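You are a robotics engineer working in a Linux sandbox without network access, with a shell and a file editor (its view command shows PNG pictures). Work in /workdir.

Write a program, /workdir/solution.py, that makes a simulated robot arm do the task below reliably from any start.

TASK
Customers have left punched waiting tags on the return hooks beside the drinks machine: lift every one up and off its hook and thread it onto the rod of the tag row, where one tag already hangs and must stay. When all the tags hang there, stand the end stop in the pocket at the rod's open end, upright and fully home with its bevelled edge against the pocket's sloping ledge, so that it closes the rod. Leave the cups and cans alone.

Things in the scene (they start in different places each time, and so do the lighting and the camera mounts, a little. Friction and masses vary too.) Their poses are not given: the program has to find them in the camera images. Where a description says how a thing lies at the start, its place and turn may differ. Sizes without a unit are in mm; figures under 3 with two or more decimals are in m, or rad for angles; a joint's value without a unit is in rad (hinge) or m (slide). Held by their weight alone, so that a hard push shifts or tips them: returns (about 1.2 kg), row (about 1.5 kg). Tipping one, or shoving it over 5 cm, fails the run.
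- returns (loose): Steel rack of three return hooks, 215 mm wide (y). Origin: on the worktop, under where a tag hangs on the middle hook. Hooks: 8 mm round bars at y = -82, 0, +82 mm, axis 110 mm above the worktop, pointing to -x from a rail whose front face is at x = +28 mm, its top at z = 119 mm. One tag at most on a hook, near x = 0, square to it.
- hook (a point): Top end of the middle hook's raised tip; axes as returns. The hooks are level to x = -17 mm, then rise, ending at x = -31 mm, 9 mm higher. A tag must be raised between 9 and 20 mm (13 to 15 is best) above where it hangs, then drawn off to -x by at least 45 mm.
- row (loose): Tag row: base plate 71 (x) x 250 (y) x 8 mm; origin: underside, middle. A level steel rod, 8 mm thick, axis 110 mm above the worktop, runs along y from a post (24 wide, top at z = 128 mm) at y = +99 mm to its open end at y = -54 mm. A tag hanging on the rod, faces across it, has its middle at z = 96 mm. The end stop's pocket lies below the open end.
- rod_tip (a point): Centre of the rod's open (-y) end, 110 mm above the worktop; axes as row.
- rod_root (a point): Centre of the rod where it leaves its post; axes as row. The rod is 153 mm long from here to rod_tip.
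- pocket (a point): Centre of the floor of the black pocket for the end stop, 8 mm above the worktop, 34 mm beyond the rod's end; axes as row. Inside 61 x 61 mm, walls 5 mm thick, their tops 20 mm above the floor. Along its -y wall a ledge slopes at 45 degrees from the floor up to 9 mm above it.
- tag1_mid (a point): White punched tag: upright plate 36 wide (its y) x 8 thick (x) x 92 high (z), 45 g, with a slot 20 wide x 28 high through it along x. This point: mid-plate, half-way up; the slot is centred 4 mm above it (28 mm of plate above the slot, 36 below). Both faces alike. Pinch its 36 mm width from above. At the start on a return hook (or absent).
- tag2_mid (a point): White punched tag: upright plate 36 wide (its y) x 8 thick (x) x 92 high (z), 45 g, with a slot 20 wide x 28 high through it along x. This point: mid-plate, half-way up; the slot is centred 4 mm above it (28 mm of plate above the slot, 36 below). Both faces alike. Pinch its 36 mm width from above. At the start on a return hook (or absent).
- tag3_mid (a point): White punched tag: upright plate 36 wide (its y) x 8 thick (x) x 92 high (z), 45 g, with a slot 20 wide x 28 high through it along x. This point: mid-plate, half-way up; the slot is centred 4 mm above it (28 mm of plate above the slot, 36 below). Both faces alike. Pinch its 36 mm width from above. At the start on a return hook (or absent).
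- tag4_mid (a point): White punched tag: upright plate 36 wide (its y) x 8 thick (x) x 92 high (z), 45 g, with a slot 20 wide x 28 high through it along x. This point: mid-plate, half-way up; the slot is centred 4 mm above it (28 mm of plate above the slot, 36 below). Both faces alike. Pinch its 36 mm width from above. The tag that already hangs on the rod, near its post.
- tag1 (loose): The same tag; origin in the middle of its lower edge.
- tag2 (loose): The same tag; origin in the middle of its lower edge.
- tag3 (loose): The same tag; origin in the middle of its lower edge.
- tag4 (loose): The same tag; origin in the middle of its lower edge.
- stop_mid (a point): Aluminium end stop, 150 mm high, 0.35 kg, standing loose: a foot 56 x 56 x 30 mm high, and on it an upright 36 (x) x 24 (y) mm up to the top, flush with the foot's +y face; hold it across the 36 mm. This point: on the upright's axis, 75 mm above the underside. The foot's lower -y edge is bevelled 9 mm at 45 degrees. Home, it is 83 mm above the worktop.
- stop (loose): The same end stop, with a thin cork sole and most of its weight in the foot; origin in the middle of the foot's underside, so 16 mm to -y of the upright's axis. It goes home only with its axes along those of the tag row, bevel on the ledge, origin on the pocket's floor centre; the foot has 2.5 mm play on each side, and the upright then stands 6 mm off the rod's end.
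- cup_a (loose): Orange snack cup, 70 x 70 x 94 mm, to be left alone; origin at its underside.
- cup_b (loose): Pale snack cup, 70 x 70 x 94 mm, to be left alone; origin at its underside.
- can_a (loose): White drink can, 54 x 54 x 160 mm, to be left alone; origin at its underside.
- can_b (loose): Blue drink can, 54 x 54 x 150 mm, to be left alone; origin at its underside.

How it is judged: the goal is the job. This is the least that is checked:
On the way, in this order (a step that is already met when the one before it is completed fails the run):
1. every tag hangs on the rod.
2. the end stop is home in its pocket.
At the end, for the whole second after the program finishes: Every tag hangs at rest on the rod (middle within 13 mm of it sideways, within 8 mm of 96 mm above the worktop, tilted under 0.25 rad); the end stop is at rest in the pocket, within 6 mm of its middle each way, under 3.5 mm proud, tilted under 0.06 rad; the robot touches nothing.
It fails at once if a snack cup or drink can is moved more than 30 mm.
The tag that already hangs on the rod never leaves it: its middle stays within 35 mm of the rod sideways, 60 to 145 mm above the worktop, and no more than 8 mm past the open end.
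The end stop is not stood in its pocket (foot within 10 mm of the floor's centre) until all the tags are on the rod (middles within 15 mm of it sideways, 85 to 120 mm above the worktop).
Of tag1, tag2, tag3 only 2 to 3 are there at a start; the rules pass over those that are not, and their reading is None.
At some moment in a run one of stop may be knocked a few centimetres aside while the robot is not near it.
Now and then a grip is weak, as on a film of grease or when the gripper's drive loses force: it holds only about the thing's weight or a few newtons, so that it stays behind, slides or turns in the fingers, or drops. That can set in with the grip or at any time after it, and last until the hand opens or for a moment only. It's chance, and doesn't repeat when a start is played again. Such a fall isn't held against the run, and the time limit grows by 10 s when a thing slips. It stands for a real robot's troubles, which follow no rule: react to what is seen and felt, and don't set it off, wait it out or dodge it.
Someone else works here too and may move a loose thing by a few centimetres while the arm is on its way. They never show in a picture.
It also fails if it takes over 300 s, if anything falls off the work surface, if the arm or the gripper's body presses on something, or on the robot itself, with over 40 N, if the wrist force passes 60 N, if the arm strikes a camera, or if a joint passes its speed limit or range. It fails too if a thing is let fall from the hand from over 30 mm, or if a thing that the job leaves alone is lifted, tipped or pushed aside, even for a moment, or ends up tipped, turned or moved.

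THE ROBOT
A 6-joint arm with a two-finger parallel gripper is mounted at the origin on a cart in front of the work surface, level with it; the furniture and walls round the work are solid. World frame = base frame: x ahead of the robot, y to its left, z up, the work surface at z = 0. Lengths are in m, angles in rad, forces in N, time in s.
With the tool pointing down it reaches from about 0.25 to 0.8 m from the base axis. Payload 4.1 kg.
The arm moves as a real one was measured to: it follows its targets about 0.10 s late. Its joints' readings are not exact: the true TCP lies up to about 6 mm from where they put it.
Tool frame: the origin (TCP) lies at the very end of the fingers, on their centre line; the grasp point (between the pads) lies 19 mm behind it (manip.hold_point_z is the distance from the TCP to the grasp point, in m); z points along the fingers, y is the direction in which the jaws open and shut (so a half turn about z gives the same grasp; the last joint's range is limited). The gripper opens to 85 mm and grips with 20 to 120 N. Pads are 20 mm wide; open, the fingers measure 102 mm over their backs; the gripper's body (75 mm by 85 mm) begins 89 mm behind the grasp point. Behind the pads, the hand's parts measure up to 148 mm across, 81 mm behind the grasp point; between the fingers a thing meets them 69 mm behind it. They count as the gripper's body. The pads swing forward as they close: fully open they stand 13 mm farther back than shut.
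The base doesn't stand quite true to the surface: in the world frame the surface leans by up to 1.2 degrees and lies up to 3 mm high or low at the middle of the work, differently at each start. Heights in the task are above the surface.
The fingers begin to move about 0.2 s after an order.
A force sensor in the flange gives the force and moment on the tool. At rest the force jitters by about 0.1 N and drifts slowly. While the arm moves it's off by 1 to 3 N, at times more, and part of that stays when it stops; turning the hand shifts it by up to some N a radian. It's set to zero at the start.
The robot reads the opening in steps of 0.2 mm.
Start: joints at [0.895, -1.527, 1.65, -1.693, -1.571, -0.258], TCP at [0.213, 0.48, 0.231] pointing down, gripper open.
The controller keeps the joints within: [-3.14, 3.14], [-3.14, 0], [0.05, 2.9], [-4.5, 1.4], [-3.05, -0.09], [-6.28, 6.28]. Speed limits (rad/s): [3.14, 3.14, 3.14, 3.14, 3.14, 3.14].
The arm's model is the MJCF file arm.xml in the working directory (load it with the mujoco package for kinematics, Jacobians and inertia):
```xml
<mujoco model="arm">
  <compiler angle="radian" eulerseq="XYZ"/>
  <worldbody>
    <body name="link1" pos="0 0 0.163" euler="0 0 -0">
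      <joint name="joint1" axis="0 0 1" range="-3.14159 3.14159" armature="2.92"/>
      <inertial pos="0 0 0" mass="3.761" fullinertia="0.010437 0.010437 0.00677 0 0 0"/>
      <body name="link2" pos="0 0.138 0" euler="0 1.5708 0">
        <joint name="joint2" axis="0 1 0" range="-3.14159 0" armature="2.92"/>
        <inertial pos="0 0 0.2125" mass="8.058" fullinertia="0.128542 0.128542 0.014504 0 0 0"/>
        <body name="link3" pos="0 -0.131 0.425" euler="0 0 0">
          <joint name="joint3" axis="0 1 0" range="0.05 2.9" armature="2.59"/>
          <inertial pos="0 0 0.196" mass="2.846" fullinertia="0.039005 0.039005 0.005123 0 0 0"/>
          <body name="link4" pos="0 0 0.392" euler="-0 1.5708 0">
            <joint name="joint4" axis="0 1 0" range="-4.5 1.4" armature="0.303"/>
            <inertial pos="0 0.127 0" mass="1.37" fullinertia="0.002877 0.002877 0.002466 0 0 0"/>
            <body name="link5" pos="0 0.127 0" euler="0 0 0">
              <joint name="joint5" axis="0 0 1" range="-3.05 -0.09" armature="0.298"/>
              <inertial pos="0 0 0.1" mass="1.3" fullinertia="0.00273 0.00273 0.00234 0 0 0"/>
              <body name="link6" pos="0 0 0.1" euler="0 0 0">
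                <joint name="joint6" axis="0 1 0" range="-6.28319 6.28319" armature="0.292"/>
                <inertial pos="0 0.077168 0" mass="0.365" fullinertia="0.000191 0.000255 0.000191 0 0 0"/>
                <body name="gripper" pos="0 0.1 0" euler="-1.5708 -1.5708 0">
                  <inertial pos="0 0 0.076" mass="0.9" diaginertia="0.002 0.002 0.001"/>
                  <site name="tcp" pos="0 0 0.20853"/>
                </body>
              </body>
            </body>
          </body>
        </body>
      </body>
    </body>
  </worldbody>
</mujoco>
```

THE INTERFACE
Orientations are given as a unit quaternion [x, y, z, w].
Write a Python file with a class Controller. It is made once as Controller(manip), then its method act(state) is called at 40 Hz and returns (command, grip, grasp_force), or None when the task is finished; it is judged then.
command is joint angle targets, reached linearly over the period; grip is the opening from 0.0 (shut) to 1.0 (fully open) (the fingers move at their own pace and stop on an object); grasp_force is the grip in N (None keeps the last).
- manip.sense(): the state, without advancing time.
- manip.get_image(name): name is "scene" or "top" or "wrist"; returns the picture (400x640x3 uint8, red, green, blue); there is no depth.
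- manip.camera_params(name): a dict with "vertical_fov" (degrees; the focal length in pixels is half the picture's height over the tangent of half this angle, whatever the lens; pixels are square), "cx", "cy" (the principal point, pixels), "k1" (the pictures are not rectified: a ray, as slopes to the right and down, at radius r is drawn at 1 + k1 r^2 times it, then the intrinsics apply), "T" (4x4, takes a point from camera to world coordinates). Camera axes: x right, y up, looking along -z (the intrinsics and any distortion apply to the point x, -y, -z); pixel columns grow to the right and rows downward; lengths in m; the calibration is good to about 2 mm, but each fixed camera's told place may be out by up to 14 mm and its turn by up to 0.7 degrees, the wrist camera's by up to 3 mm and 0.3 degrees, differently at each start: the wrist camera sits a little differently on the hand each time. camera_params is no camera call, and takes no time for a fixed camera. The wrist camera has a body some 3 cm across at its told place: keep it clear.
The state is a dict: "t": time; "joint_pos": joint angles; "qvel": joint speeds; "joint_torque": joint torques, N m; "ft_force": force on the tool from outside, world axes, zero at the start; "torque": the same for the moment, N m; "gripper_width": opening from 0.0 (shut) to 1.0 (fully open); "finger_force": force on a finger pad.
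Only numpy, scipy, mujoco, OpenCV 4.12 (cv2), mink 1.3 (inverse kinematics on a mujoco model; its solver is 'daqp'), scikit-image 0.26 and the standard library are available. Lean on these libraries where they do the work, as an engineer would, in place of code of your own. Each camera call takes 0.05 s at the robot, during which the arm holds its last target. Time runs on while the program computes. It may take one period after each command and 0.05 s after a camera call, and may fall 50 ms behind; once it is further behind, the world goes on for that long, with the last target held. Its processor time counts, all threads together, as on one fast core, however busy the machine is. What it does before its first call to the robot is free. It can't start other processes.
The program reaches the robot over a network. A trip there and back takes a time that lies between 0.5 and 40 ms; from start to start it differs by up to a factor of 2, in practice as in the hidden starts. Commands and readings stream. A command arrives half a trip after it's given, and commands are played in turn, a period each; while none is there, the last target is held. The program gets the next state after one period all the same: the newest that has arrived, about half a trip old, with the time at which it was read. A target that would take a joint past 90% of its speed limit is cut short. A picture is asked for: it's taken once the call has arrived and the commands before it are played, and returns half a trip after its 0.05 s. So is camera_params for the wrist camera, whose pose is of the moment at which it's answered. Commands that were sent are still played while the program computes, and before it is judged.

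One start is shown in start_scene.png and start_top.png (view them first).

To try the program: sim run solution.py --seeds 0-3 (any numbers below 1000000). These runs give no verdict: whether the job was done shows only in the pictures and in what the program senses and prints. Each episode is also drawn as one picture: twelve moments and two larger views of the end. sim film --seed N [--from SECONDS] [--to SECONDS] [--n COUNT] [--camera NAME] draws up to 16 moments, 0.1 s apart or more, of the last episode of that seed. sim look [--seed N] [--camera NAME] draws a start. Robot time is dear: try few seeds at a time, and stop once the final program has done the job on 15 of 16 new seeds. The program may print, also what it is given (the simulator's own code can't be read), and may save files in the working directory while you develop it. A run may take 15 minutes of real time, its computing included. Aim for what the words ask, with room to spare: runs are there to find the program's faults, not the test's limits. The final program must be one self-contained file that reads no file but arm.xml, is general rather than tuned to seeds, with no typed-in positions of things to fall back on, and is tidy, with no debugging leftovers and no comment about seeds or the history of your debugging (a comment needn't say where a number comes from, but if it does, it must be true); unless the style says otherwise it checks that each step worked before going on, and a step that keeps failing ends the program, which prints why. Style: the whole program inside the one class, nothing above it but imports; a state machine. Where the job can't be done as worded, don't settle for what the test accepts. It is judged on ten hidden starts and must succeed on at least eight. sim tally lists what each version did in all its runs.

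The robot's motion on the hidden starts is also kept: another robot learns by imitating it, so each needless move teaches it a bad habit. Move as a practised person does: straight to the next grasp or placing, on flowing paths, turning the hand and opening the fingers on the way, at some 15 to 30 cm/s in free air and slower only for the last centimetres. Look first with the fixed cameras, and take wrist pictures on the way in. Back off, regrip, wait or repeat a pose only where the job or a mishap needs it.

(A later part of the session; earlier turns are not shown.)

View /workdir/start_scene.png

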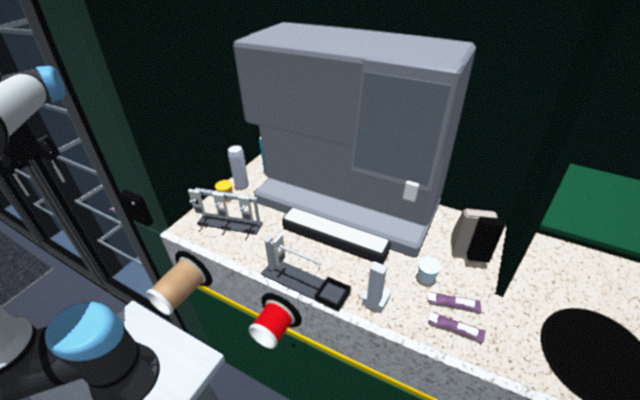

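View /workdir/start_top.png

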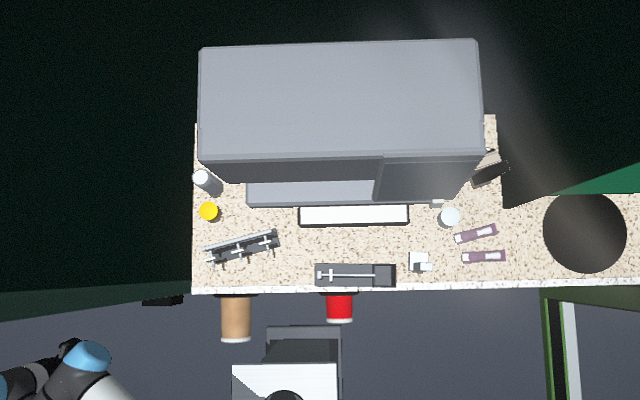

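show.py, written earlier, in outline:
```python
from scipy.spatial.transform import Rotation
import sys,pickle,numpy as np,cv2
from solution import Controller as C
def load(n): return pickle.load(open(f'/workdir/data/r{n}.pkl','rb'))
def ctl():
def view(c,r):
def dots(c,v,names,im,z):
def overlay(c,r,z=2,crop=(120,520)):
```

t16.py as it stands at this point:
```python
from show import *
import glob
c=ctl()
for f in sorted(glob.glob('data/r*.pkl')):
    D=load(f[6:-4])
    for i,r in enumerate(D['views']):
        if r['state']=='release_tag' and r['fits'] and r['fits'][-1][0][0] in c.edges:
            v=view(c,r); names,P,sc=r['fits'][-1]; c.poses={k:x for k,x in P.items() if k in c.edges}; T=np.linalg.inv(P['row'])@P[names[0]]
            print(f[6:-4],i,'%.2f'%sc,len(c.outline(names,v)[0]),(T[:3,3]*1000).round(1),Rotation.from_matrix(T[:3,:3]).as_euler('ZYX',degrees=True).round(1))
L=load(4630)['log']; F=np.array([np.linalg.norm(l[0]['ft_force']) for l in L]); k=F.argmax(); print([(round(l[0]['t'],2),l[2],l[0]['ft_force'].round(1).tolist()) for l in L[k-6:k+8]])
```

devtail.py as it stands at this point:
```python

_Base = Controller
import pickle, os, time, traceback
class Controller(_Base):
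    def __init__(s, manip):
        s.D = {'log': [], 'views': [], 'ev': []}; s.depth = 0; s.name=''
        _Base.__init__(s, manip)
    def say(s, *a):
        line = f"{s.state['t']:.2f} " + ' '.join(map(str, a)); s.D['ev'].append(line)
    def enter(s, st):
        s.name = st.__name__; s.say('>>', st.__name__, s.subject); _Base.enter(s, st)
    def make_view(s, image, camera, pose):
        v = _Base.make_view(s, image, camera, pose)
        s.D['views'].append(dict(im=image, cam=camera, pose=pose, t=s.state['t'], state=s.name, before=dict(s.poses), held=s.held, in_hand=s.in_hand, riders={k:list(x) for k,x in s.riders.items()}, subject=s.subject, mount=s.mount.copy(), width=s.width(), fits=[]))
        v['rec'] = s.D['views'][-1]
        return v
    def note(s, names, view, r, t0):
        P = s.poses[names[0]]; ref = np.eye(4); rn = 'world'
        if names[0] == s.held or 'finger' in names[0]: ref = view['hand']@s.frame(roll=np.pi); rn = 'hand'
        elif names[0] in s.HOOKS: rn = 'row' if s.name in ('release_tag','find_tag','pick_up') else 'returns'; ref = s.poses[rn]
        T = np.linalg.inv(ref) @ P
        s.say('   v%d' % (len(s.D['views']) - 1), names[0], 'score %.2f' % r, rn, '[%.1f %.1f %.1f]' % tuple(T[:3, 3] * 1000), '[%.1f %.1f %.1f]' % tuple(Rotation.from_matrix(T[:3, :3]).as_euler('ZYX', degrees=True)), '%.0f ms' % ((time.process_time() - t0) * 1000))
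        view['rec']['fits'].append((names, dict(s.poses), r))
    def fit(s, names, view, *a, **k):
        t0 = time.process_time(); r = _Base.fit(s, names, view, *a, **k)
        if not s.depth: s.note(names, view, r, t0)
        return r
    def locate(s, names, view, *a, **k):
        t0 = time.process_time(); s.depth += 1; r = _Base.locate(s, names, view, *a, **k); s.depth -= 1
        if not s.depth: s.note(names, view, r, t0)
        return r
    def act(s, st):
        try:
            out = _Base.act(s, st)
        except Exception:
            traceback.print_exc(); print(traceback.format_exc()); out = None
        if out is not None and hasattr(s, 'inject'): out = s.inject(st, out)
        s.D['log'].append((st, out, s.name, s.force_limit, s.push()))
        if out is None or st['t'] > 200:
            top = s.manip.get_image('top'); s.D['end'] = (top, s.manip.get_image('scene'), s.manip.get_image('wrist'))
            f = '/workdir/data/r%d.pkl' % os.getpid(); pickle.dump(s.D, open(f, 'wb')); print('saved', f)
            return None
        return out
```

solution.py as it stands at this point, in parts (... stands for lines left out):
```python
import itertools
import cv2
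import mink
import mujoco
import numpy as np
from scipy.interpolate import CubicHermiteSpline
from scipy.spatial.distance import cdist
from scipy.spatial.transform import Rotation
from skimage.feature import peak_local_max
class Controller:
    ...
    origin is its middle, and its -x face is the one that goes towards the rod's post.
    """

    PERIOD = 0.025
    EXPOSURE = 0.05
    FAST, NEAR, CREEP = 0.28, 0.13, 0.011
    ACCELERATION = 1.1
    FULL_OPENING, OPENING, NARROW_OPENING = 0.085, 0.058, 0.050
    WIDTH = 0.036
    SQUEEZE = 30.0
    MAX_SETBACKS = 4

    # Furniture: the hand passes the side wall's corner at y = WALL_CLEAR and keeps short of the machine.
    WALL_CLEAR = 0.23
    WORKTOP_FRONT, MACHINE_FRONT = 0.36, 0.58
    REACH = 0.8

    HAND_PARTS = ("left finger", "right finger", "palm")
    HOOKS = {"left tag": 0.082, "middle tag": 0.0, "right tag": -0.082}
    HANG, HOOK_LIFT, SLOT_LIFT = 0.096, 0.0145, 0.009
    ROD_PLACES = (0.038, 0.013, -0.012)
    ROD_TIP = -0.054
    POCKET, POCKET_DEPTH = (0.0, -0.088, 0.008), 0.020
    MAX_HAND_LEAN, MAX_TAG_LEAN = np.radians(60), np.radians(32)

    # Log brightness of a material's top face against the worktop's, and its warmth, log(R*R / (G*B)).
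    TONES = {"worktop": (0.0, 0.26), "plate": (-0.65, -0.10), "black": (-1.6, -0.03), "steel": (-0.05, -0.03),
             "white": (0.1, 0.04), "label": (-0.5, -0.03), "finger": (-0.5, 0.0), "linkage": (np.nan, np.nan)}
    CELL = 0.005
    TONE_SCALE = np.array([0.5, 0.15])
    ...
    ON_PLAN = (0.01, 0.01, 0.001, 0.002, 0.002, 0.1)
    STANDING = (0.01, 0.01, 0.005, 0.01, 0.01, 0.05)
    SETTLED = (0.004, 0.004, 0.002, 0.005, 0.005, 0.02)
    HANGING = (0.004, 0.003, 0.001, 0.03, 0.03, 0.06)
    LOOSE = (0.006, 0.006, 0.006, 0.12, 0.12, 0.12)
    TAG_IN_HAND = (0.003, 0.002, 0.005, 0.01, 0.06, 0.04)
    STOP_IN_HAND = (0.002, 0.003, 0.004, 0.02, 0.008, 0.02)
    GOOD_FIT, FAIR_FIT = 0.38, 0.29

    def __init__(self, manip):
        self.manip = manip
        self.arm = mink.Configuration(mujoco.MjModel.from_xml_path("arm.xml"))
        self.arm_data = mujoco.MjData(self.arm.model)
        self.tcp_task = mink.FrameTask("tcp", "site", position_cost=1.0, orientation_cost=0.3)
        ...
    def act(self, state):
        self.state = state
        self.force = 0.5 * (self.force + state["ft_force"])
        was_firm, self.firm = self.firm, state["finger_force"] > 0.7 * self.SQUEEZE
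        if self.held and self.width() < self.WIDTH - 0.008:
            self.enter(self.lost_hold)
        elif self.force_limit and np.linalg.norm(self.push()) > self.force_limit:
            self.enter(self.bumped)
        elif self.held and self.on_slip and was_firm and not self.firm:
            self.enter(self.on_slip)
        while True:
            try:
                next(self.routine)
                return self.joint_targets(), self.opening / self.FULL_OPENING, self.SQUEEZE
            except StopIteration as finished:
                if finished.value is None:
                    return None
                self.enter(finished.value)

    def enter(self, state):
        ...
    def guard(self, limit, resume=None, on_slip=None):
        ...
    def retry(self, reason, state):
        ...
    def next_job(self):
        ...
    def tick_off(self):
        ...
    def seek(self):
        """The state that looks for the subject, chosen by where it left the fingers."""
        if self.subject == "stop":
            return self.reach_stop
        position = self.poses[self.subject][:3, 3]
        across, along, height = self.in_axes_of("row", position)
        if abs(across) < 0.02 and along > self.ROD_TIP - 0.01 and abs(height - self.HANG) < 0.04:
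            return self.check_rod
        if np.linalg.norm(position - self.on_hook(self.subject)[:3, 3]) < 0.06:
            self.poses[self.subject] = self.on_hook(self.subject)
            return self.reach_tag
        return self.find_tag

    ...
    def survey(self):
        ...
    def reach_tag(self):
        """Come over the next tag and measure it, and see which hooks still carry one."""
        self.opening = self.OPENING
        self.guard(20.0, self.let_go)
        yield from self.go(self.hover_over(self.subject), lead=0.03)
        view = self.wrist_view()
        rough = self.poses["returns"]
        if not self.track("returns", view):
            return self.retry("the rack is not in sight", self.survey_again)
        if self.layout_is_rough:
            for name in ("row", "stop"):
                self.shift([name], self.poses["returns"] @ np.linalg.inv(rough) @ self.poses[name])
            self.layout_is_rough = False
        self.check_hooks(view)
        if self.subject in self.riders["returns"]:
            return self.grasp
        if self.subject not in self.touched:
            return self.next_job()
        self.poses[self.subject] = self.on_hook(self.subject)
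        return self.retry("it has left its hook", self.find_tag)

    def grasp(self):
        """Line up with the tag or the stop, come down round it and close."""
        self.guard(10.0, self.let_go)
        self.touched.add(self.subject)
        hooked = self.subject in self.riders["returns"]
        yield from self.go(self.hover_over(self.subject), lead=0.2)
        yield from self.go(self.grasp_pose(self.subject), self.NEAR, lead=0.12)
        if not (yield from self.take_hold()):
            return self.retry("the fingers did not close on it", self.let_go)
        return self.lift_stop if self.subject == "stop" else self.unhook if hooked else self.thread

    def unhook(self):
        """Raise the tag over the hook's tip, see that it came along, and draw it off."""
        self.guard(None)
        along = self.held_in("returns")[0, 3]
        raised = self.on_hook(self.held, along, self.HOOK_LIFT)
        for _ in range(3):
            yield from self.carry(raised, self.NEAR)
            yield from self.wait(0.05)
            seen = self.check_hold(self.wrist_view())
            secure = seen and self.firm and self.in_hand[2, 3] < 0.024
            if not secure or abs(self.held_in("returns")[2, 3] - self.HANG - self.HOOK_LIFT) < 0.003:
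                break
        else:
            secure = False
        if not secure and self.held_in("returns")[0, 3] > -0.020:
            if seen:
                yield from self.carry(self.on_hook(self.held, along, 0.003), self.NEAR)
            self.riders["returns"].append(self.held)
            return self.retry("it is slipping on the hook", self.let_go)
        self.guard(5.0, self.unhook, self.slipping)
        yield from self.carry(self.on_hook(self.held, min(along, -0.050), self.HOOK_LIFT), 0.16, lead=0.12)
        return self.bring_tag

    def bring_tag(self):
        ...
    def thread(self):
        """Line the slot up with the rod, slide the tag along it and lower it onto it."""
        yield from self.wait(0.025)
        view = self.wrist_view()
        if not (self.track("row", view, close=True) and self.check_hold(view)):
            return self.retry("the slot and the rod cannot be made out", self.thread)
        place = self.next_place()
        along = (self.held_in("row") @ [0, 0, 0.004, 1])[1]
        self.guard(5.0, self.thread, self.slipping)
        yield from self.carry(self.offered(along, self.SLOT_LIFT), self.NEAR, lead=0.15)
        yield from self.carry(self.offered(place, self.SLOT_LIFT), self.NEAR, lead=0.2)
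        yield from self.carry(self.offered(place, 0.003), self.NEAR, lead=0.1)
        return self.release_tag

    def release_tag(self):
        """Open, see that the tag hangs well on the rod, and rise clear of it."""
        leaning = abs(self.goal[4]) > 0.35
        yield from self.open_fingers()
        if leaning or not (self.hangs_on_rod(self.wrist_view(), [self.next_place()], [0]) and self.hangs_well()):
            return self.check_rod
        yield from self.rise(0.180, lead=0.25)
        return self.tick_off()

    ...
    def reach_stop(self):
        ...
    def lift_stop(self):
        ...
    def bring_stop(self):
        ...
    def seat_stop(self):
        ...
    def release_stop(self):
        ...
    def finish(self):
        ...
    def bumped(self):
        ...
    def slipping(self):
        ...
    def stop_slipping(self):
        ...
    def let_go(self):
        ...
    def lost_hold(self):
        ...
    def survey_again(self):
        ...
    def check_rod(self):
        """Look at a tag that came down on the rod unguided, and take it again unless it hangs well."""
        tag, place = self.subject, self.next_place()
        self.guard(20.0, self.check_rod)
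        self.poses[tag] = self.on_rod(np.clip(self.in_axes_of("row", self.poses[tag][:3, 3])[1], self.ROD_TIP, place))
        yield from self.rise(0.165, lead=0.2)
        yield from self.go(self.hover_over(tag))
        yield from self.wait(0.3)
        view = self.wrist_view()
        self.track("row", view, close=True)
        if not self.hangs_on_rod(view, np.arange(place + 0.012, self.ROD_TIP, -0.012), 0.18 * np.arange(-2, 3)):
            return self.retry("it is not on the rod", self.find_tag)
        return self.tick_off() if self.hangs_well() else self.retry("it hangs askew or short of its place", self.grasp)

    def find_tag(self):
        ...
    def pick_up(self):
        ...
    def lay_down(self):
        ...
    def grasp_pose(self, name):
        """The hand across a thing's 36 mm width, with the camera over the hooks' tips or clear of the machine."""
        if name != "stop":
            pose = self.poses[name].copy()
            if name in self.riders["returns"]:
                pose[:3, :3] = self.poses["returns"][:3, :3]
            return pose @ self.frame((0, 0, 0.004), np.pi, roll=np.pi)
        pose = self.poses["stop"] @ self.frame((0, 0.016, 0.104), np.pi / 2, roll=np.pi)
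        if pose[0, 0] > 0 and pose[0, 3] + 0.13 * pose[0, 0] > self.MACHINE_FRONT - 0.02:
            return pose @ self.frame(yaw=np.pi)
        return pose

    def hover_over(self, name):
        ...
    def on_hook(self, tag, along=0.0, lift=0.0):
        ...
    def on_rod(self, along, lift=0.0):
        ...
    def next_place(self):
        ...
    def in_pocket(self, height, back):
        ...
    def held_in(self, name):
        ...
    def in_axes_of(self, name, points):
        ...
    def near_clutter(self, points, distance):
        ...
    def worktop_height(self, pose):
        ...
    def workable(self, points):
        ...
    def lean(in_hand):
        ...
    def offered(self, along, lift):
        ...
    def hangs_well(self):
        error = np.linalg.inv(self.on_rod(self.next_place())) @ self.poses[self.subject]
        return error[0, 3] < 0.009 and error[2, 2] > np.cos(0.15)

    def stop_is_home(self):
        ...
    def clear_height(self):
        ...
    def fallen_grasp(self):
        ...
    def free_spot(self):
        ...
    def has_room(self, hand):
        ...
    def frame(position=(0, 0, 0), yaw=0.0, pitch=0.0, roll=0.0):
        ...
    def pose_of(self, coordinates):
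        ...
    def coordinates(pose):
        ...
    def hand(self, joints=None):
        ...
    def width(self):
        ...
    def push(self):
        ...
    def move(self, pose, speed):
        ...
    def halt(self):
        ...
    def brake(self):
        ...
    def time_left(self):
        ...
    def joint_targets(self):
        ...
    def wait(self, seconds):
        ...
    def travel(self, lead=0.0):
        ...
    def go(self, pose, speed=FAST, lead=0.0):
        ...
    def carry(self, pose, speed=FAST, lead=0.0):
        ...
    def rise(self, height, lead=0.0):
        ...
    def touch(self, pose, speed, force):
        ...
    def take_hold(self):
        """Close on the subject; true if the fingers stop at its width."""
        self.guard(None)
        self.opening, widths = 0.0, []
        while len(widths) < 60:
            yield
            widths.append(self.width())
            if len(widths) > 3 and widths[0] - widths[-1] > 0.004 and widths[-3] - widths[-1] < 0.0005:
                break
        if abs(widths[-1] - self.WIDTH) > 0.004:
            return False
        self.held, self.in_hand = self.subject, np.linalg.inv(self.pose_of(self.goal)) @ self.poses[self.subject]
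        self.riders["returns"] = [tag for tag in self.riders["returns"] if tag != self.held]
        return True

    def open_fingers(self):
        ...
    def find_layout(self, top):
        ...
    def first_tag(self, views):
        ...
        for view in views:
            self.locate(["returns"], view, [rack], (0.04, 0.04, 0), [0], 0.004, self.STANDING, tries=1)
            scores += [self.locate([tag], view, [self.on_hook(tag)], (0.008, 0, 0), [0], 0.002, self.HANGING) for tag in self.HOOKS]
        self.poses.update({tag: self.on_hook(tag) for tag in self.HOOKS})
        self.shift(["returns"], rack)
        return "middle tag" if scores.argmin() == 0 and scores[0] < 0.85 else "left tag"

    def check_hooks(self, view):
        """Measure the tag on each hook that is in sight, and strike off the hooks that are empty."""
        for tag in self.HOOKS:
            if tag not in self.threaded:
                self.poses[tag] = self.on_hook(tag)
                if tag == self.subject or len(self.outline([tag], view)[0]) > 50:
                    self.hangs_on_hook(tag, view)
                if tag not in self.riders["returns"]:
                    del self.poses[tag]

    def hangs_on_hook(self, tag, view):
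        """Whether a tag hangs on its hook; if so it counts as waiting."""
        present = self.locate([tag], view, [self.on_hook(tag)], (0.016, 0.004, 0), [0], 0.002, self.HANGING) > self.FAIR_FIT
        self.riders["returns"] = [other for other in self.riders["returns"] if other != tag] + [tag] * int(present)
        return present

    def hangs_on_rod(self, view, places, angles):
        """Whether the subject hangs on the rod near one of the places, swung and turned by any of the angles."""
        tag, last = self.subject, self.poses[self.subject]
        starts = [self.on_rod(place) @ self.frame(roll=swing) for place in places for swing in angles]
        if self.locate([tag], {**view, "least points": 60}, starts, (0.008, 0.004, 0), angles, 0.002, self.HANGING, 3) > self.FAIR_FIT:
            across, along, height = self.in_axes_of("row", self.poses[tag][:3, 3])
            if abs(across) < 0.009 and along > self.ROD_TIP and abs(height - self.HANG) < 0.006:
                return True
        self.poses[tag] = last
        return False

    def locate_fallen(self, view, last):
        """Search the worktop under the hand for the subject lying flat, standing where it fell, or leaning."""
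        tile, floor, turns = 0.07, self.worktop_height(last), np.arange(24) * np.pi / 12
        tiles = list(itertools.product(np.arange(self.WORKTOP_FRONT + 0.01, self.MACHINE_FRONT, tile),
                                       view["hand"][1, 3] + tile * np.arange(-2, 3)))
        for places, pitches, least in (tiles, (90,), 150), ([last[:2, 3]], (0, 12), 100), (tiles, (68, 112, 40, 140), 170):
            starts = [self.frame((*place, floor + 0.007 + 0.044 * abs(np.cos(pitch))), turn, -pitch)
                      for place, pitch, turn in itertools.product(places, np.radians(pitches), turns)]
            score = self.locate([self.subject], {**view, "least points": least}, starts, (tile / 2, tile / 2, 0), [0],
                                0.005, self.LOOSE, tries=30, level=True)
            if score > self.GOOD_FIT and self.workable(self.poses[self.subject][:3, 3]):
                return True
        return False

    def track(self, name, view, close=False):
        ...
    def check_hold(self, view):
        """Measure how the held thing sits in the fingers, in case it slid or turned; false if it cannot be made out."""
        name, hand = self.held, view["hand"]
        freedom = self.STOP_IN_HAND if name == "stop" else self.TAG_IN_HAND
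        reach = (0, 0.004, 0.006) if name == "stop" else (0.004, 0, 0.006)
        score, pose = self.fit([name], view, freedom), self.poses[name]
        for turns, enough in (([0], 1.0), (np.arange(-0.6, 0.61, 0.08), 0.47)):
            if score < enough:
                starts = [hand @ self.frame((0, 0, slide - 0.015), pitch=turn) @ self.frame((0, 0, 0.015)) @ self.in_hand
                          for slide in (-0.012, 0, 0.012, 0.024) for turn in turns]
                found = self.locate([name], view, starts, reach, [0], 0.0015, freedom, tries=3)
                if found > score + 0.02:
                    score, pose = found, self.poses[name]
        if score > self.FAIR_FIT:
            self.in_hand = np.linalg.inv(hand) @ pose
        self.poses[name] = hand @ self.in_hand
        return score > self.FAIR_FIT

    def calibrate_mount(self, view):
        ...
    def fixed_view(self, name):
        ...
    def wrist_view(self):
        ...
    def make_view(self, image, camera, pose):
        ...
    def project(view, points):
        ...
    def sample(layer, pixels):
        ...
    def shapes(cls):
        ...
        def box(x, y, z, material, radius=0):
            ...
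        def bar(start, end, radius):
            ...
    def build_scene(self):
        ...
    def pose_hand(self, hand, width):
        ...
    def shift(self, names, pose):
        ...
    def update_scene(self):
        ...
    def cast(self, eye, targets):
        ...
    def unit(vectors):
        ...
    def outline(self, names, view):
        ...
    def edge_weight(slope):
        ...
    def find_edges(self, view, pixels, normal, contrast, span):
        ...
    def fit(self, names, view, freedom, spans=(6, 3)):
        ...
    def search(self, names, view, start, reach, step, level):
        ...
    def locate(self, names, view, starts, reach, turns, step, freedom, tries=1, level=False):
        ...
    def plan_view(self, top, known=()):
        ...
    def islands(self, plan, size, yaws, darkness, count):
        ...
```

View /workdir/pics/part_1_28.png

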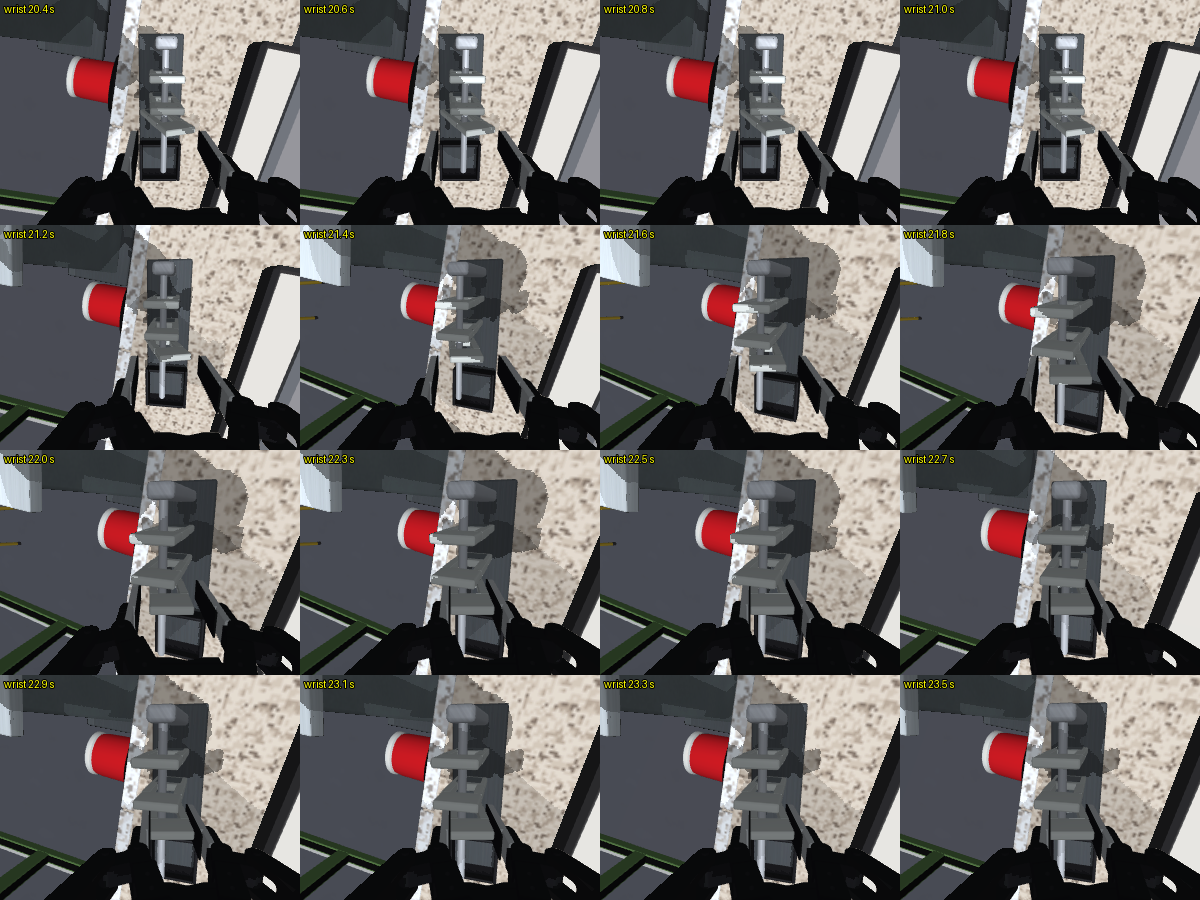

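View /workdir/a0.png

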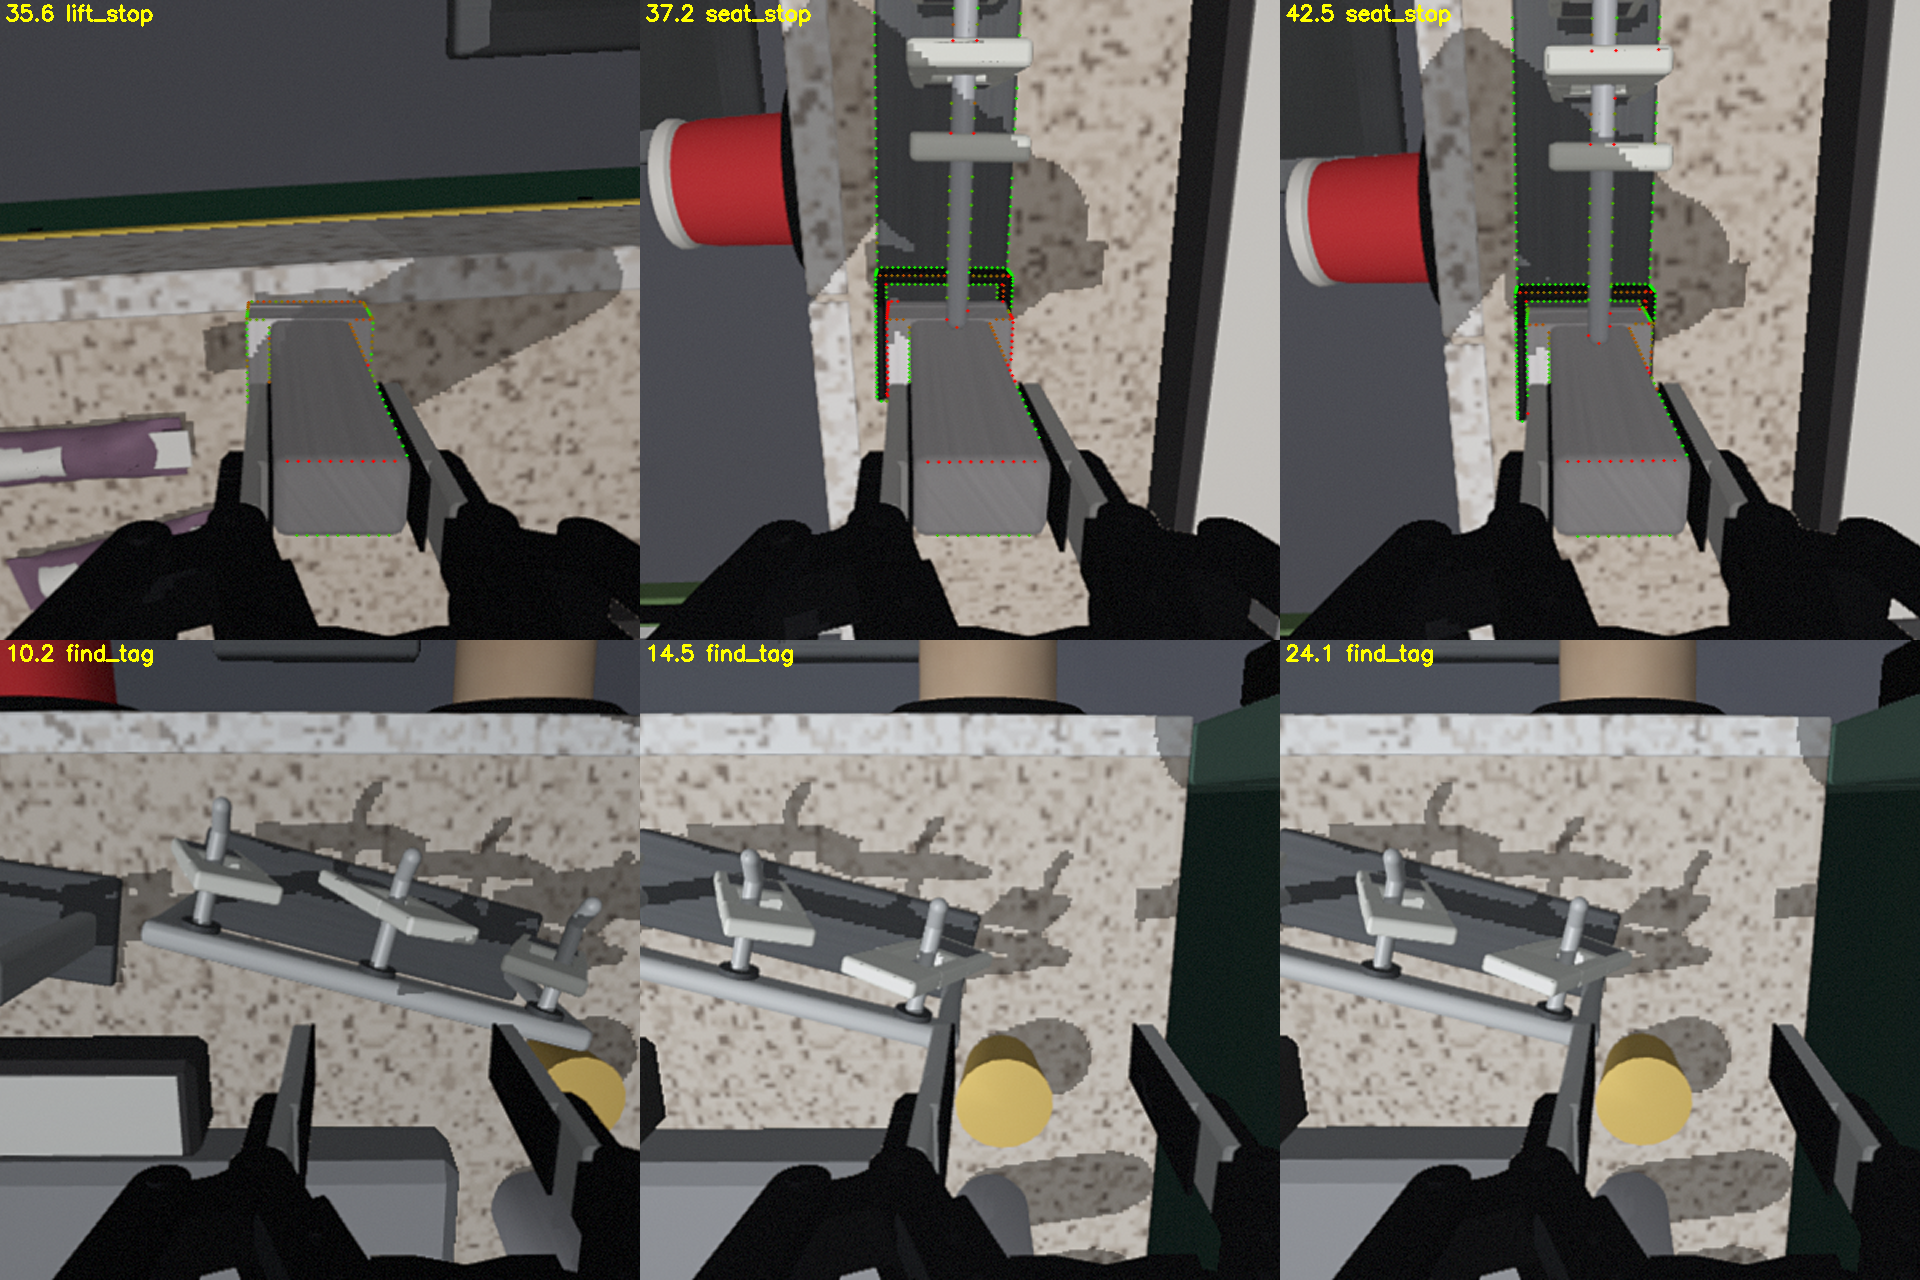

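```bash
cd /workdir && cat t8.py; python3 - <<'E'
s=open('solution.py').read()
def rep(a,b,n=1):
    global s
    assert s.count(a)==n,(a,s.count(a))
    s=s.replace(a,b)
def cut(a,b,new):
    global s
    i=s.index(a); j=s.index(b,i); s=s[:i]+new+s[j:]
rep('''    FULL_OPENING, OPENING, NARROW_OPENING = 0.085, 0.058, 0.050
    WIDTH = 0.036
    SQUEEZE = 30.0
''','''    FULL_OPENING, WIDE_OPENING, OPENING, NARROW_OPENING = 0.085, 0.076, 0.058, 0.050
    WIDTH = 0.036
    TAG_SQUEEZE, STOP_SQUEEZE = 20.0, 30.0
''')
rep('''        was_firm, self.firm = self.firm, state["finger_force"] > 0.7 * self.SQUEEZE
''','''        squeeze = self.STOP_SQUEEZE if self.subject == "stop" else self.TAG_SQUEEZE
        was_firm, self.firm = self.firm, state["finger_force"] > 0.7 * squeeze
''')
rep("self.opening / self.FULL_OPENING, self.SQUEEZE","self.opening / self.FULL_OPENING, squeeze")
rep("    GOOD_FIT, FAIR_FIT = 0.38, 0.29","    SURE_FIT, GOOD_FIT, FAIR_FIT = 0.45, 0.38, 0.29")
cut('    def grasp(self)','    def unhook','''    def grasp(self):
        """Line up with the tag or the stop, come down round it and close, which squares a tag that hangs askew."""
        name, hand = self.subject, self.grasp_pose(self.subject)
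        then = self.lift_stop if name == "stop" else self.unhook if name in self.riders["returns"] else self.thread
        self.guard(10.0, self.let_go)
        self.touched.add(name)
        if name != "stop":
            upright = hand @ np.linalg.inv(self.frame(*self.TAG_GRASP))
            if upright[:3, 2] @ self.poses[name][:3, 2] < np.cos(self.ASKEW):
                self.opening = self.WIDE_OPENING
                yield from self.wait(0.15)
            self.poses[name] = upright
        yield from self.go(self.hover_over(name), lead=0.2)
        yield from self.go(hand, self.NEAR, lead=0.12)
        return then if (yield from self.take_hold()) else self.retry("the fingers did not close on it", self.let_go)

''')
cut('''        if name != "stop":
            pose = self.poses[name].copy()''','''        pose = self.poses["stop"] @''','''        if name != "stop":
            upright = self.on_hook(name) if name in self.riders["returns"] else self.on_rod(0)
            upright[:3, 3] = self.poses[name][:3, 3]
            return upright @ self.frame(*self.TAG_GRASP)
''')
rep('''    MAX_HAND_LEAN, MAX''','''    TAG_GRASP = ((0, 0, 0.004), np.pi, 0.0, np.pi)
    ASKEW = 0.15
    MAX_HAND_LEAN, MAX''')
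rep("error[2, 2] > np.cos(0.15)","error[2, 2] > np.cos(self.ASKEW)")
rep('''            self.poses[self.subject] = self.on_hook(self.subject)
            return self.reach_tag
''','''            self.poses[self.subject] = self.on_hook(self.subject)
            self.set_waiting(self.subject, True)
            return self.reach_tag
''')
rep('''            self.riders["returns"].append(self.held)
''','')
rep('''        self.riders["returns"] = [tag for tag in self.riders["returns"] if tag != self.held]
''','''        self.set_waiting(self.held, False)
''')
cut('    def check_hooks','    def locate_fallen','''    def check_hooks(self, view):
        """Measure the tag on each hook that is in sight, and strike off the hooks that are empty."""
        for tag in self.HOOKS:
            if tag not in self.threaded:
                self.poses[tag] = self.on_hook(tag)
                if tag == self.subject or len(self.outline([tag], view)[0]) > 50:
                    self.set_waiting(tag, self.hangs(tag, view, [self.on_hook(tag)], 0.016))
                if tag not in self.riders["returns"]:
                    del self.poses[tag]

    def set_waiting(self, tag, waiting):
        self.riders["returns"] = [other for other in self.riders["returns"] if other != tag] + ([tag] if waiting else [])

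    def hangs(self, tag, view, places, reach):
        """Whether a tag hangs within `reach` along its bar of one of the places, straight or else askew."""
        last, view = self.poses[tag], {**view, "least points": 60}
        straight = self.locate([tag], view, places, (reach, 0.004, 0), [0], 0.002, self.HANGING), self.poses[tag]
        if straight[0] > self.GOOD_FIT:
            return True
        swung = [place @ self.frame(roll=swing) for place in places for swing in 0.19 * np.arange(-2, 3)]
        score = self.locate([tag], view, swung, (reach, 0.002, 0), (-0.2, 0, 0.2), 0.002, self.HANGING, tries=3)
        if score < max(self.GOOD_FIT, straight[0] + 0.05):
            self.poses[tag] = straight[1] if straight[0] > self.FAIR_FIT else last
            return straight[0] > self.FAIR_FIT
        return True

''')
rep("self.hangs_on_rod(self.wrist_view(), [self.next_place()], [0]) and self.hangs_well()","self.hangs(self.subject, self.wrist_view(), [self.on_rod(self.next_place())], 0.012) and self.hangs_well()")
rep("if not self.hangs_on_rod(view, np.arange(place + 0.012, self.ROD_TIP, -0.012), 0.18 * np.arange(-2, 3)):","if not self.hangs(tag, view, [self.on_rod(along) for along in np.arange(place + 0.004, self.ROD_TIP + 0.006, -0.016)], 0.008):")
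cut('''        for turns, enough in (([0]''','''        if score > self.FAIR_FIT:
            self.in_hand''','''        for turns, margin in ([0], 0.02), (np.arange(-0.6, 0.61, 0.08), 0.08):
            starts = [hand @ self.frame((0, 0, slide - 0.015), pitch=turn) @ self.frame((0, 0, 0.015)) @ self.in_hand
                      for slide in (-0.012, 0, 0.012, 0.024) for turn in turns]
            found = self.locate([name], view, starts, reach, [0], 0.0015, freedom, tries=3)
            if found > max(score + margin, self.GOOD_FIT + margin):
                score, pose = found, self.poses[name]
            if score > self.SURE_FIT:
                break
''')
open('solution.py','w').write(s)
E
cat > t18.py <<'E'
from show import *
import glob,time
c=ctl(); base=c.locate; R=[]
def L(*a,**k):
    s=base(*a,**k); log.append(s); return s
c.locate=L
for f in sorted(glob.glob('data/r*.pkl')):
    D=load(f[6:-4])
    for i,r in enumerate(D['views']):
        if r['state'] in('reach_tag','release_tag') and r['fits'] and all(k in c.edges for k in r['before']):
            v=view(c,r)
            for names,P,sc in r['fits']:
                tag=names[0]
                if tag not in c.HOOKS: continue
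                c.poses=dict(P); log=[]
                if r['state']=='reach_tag': pl=c.on_hook(tag); reach=.016
                else: pl=c.on_rod(c.in_axes_of('row',P[tag][:3,3])[1]); reach=.012
                t=time.time(); ok=c.hangs(tag,v,[pl],reach); t=time.time()-t
                if len(log)>1: print(f[6:-4],i,r['state'],tag,'was %.2f'%sc,ok,np.round(log,2),np.degrees(np.arccos((np.linalg.inv(pl)@c.poses[tag])[2,2])).round(),'%.0f ms'%(t*1000))
E
python3 t18.py
```

```text
"""In-hand capture range: start the fit from a wrong in-hand pose on recorded pictures."""
from show import *
import time
c=ctl(); rng=np.random.default_rng(1); res=[]
for n in (1884,1891,1889,1888,1922,1930,1933,1941):
    for k,v in enumerate(load(n)['views']):
        if not v['held'] or not v['fits']: continue
        w=view(c,v); P={('hanging tag' if a=='first tag' else a):b for a,b in v['fits'][-1][1].items()}; c.held=v['held']; H=w['hand']
        c.poses=dict(P); c.in_hand=np.linalg.inv(H)@P[c.held]; c.check_hold(w); ref=c.in_hand; s0=c.fit([c.held],w,c.TAG_IN_HAND,(3,))
        for slide,turn in ((.004,0),(.008,0),(.014,0),(.022,0),(0,0),(.006,.15),(.01,-.3)):
            c.in_hand=c.frame((0,0,-slide))@c.frame((0,0,-.015),pitch=turn)@c.frame((0,0,.015))@ref; c.poses=dict(P); c.poses[c.held]=H@c.in_hand
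            t=time.time(); ok=c.check_hold(w); e=np.linalg.norm((c.in_hand-ref)[:3,3])*1000
            res.append((c.held=='stop',slide,turn,ok,e,time.time()-t,s0))
            if e>3.5: print(n,k,v['state'],slide,turn,ok,round(e,1),round(s0,2),round(c.fit([c.held],w,c.TAG_IN_HAND,(3,)),2))
r=np.array(res); print(len(r),(r[:,4]>3).mean(),r[:,5].max(),r[r[:,0]==0,6].min(),r[r[:,0]==1,6].min())
2384 3 reach_tag left tag was 0.11 False [0.11 0.13] 0.0 42 ms
2384 8 reach_tag left tag was 0.28 False [0.28 0.28] 0.0 38 ms
2385 3 reach_tag left tag was 0.06 False [0.06 0.14] 1.0 38 ms
2385 8 reach_tag left tag was 0.18 False [0.18 0.18] 1.0 38 ms
2388 3 reach_tag left tag was 0.17 False [0.17 0.12] 1.0 37 ms
2388 8 reach_tag left tag was 0.23 False [0.23 0.26] 1.0 34 ms
2428 3 reach_tag left tag was 0.08 False [0.08 0.12] 1.0 36 ms
2428 8 reach_tag left tag was 0.21 False [0.21 0.21] 0.0 34 ms
2436 3 reach_tag right tag was 0.12 False [0.12 0.25] 1.0 36 ms
2436 8 reach_tag right tag was 0.13 False [0.13 0.16] 2.0 32 ms
2512 3 reach_tag left tag was 0.14 False [0.14 0.14] 1.0 35 ms
2512 7 reach_tag left tag was 0.08 False [0.07 0.21] 0.0 39 ms
2512 7 reach_tag middle tag was 0.12 False [0.12 0.13] 1.0 33 ms
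2512 8 reach_tag left tag was 0.26 False [0.26 0.26] 0.0 36 ms
2512 8 reach_tag middle tag was 0.08 False [0.08 0.09] 2.0 37 ms
2513 3 reach_tag left tag was 0.17 False [0.17 0.21] 1.0 38 ms
2516 3 reach_tag left tag was 0.17 False [0.17 0.2 ] 1.0 36 ms
2516 5 reach_tag left tag was 0.09 False [0.09 0.2 ] 1.0 36 ms
4628 3 reach_tag middle tag was 0.08 False [0.08 0.11] 0.0 34 ms
4629 3 reach_tag right tag was 0.16 False [0.16 0.13] 0.0 37 ms
4630 3 reach_tag middle tag was 0.14 False [0.14 0.19] 1.0 35 ms
4630 18 reach_tag middle tag was 0.22 False [0.22 0.2 ] 2.0 38 ms
4632 3 reach_tag right tag was 0.16 False [0.16 0.14] 1.0 35 ms
4934 3 reach_tag left tag was 0.13 False [0.13 0.13] 1.0 37 ms
4934 9 reach_tag left tag was 0.24 False [0.24 0.24] 0.0 37 ms
4935 4 reach_tag left tag was 0.21 True [0.21 0.55] 14.0 40 ms
4935 4 reach_tag middle tag was 0.11 True [0.11 0.57] 24.0 35 ms
4935 4 reach_tag right tag was 0.10 True [0.1  0.46] 15.0 34 ms
```

```bash
cd /workdir && python3 - <<'E'
s=open('solution.py').read()
def cut(a,b,new):
    global s
    i=s.index(a); j=s.index(b,i); s=s[:i]+new+s[j:]
cut('''        straight = self.locate([tag]''','    def locate_fallen','''        for swings, turns, enough in ([0], [0], self.GOOD_FIT), (0.19 * np.arange(-2, 3), (-0.2, 0, 0.2), self.FAIR_FIT + 0.04):
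            starts = [place @ self.frame(roll=swing) for place in places for swing in swings]
            if self.locate([tag], view, starts, (reach, 0.004, 0), turns, 0.002, self.HANGING, tries=3) > enough:
                return True
        self.poses[tag] = last
        return False

''')
open('solution.py','w').write(s)
E
python3 t18.py | awk '{print $8,$9,$10,$11}' | sort | tr '\n' ';'; python3 t8.py
sed -i "s/s.D\['ev'\].append(line)/s.D['ev'].append(line); VERBOSE and print(line)/; s/^_Base = Controller/_Base = Controller; VERBOSE = False/" devtail.py
```

```text
False [0.06 0.1 ];False [0.07 0.21] 0.0;False [0.08 0.09] 2.0;False [0.08 0.11] 0.0;False [0.08 0.12] 1.0;False [0.09 0.13] 1.0;False [0.11 0.13] 0.0;False [0.12 0.13] 1.0;False [0.12 0.25] 1.0;False [0.13 0.12] 1.0;False [0.13 0.15] 2.0;False [0.14 0.14] 1.0;False [0.14 0.18] 1.0;False [0.16 0.13] 0.0;False [0.16 0.16] 1.0;False [0.17 0.13] 1.0;False [0.17 0.19] 1.0;False [0.17 0.2 ];False [0.18 0.18] 1.0;False [0.21 0.21] 0.0;False [0.22 0.17] 2.0;False [0.23 0.26] 1.0;False [0.24 0.24] 0.0;False [0.26 0.26] 0.0;False [0.28 0.28] 0.0;True [0.1 0.46] 15.0;True [0.11 0.57] 24.0;True [0.21 0.55] 14.0;1884 14 bring_tag 0.01 -0.3 True 4.1 0.57 0.58
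1884 19 bring_stop 0.006 0.15 True 18.8 0.67 0.47
1891 13 unhook 0.01 -0.3 False 12.2 0.45 0.04
1891 21 bring_stop 0.006 0.15 False 18.5 0.43 0.17
1891 21 bring_stop 0.01 -0.3 False 39.7 0.43 0.13
1888 15 seat_stop 0.006 0.15 True 11.7 0.66 0.54
1922 4 unhook 0.014 0 True 3.8 0.6 0.62
1922 9 unhook 0.014 0 True 3.7 0.57 0.59
1922 17 seat_stop 0.006 0.15 True 13.7 0.53 0.43
1930 16 seat_stop 0.006 0.15 True 12.9 0.58 0.45
1933 16 bring_stop 0.006 0.15 True 19.6 0.64 0.47
1933 17 seat_stop 0.006 0.15 True 11.5 0.69 0.47
1941 5 thread 0.006 0.15 False 7.0 0.45 0.17
1941 5 thread 0.01 -0.3 False 12.4 0.45 0.16
1941 6 bring_tag 0.006 0.15 False 7.0 0.45 0.27
1941 6 bring_tag 0.01 -0.3 False 12.6 0.45 0.07
1941 7 thread 0.006 0.15 False 7.0 0.46 0.18
1941 7 thread 0.01 -0.3 False 12.5 0.46 0.15
1941 11 bring_tag 0.006 0.15 False 6.8 0.45 0.25
1941 11 bring_tag 0.01 -0.3 False 12.6 0.45 0.1
1941 12 thread 0.006 0.15 False 6.8 0.45 0.17
1941 12 thread 0.01 -0.3 False 12.5 0.45 0.17
1941 13 bring_tag 0.006 0.15 False 6.9 0.45 0.24
1941 13 bring_tag 0.01 -0.3 False 12.7 0.45 0.06
1941 17 lift_stop 0.006 0.15 False 18.3 0.44 0.1
1941 17 lift_stop 0.01 -0.3 False 39.1 0.44 0.04
1941 19 seat_stop 0.006 0.15 True 5.3 0.56 0.5
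609 0.06732348111658457 0.13297343254089355 0.44756548049295475 0.43356734085323245
```

```bash
cd /workdir && python3 - <<'E'
s=open('solution.py').read()
def cut(a,b,new):
    global s
    i=s.index(a); j=s.index(b,i); s=s[:i]+new+s[j:]
cut('''        for turns, margin in ([0], 0.02)''','''        if score > self.FAIR_FIT:
            self.in_hand''','''        slides = (-0.012, 0, 0.012, 0.024)
        near = [(slide, 0) for slide in slides] + [(0.004, turn) for turn in (-0.16, -0.08, 0.08, 0.16)]
        for slips, margin in (near, 0.02), (itertools.product(slides, 0.08 * np.arange(-7, 8)), 0.08):
            starts = [hand @ self.frame((0, 0, slide - 0.015), pitch=turn) @ self.frame((0, 0, 0.015)) @ self.in_hand
                      for slide, turn in slips]
            found = self.locate([name], view, starts, reach, [0], 0.0015, freedom, tries=3)
            if found > max(score + margin, self.GOOD_FIT + 0.02):
                score, pose = found, self.poses[name]
            if score > self.SURE_FIT:
                break
''')
open('solution.py','w').write(s)
E
sed -i 's/(.006,.15),(.01,-.3)/(.006,.15),(0,-.12),(.012,.12),(.01,-.3)/' t8.py; python3 t8.py
```

```text
1891 3 unhook 0 -0.12 True 3.8 0.48 0.47
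1891 13 unhook 0.022 0 True 3.7 0.45 0.5
1930 16 seat_stop 0.012 0.12 True 3.8 0.58 0.58
1933 3 unhook 0.012 0.12 True 4.2 0.56 0.56
1941 17 lift_stop 0 -0.12 False 14.1 0.44 0.13
783 0.016602809706257982 0.1322464942932129 0.44756548049295475 0.43356734085323245
```

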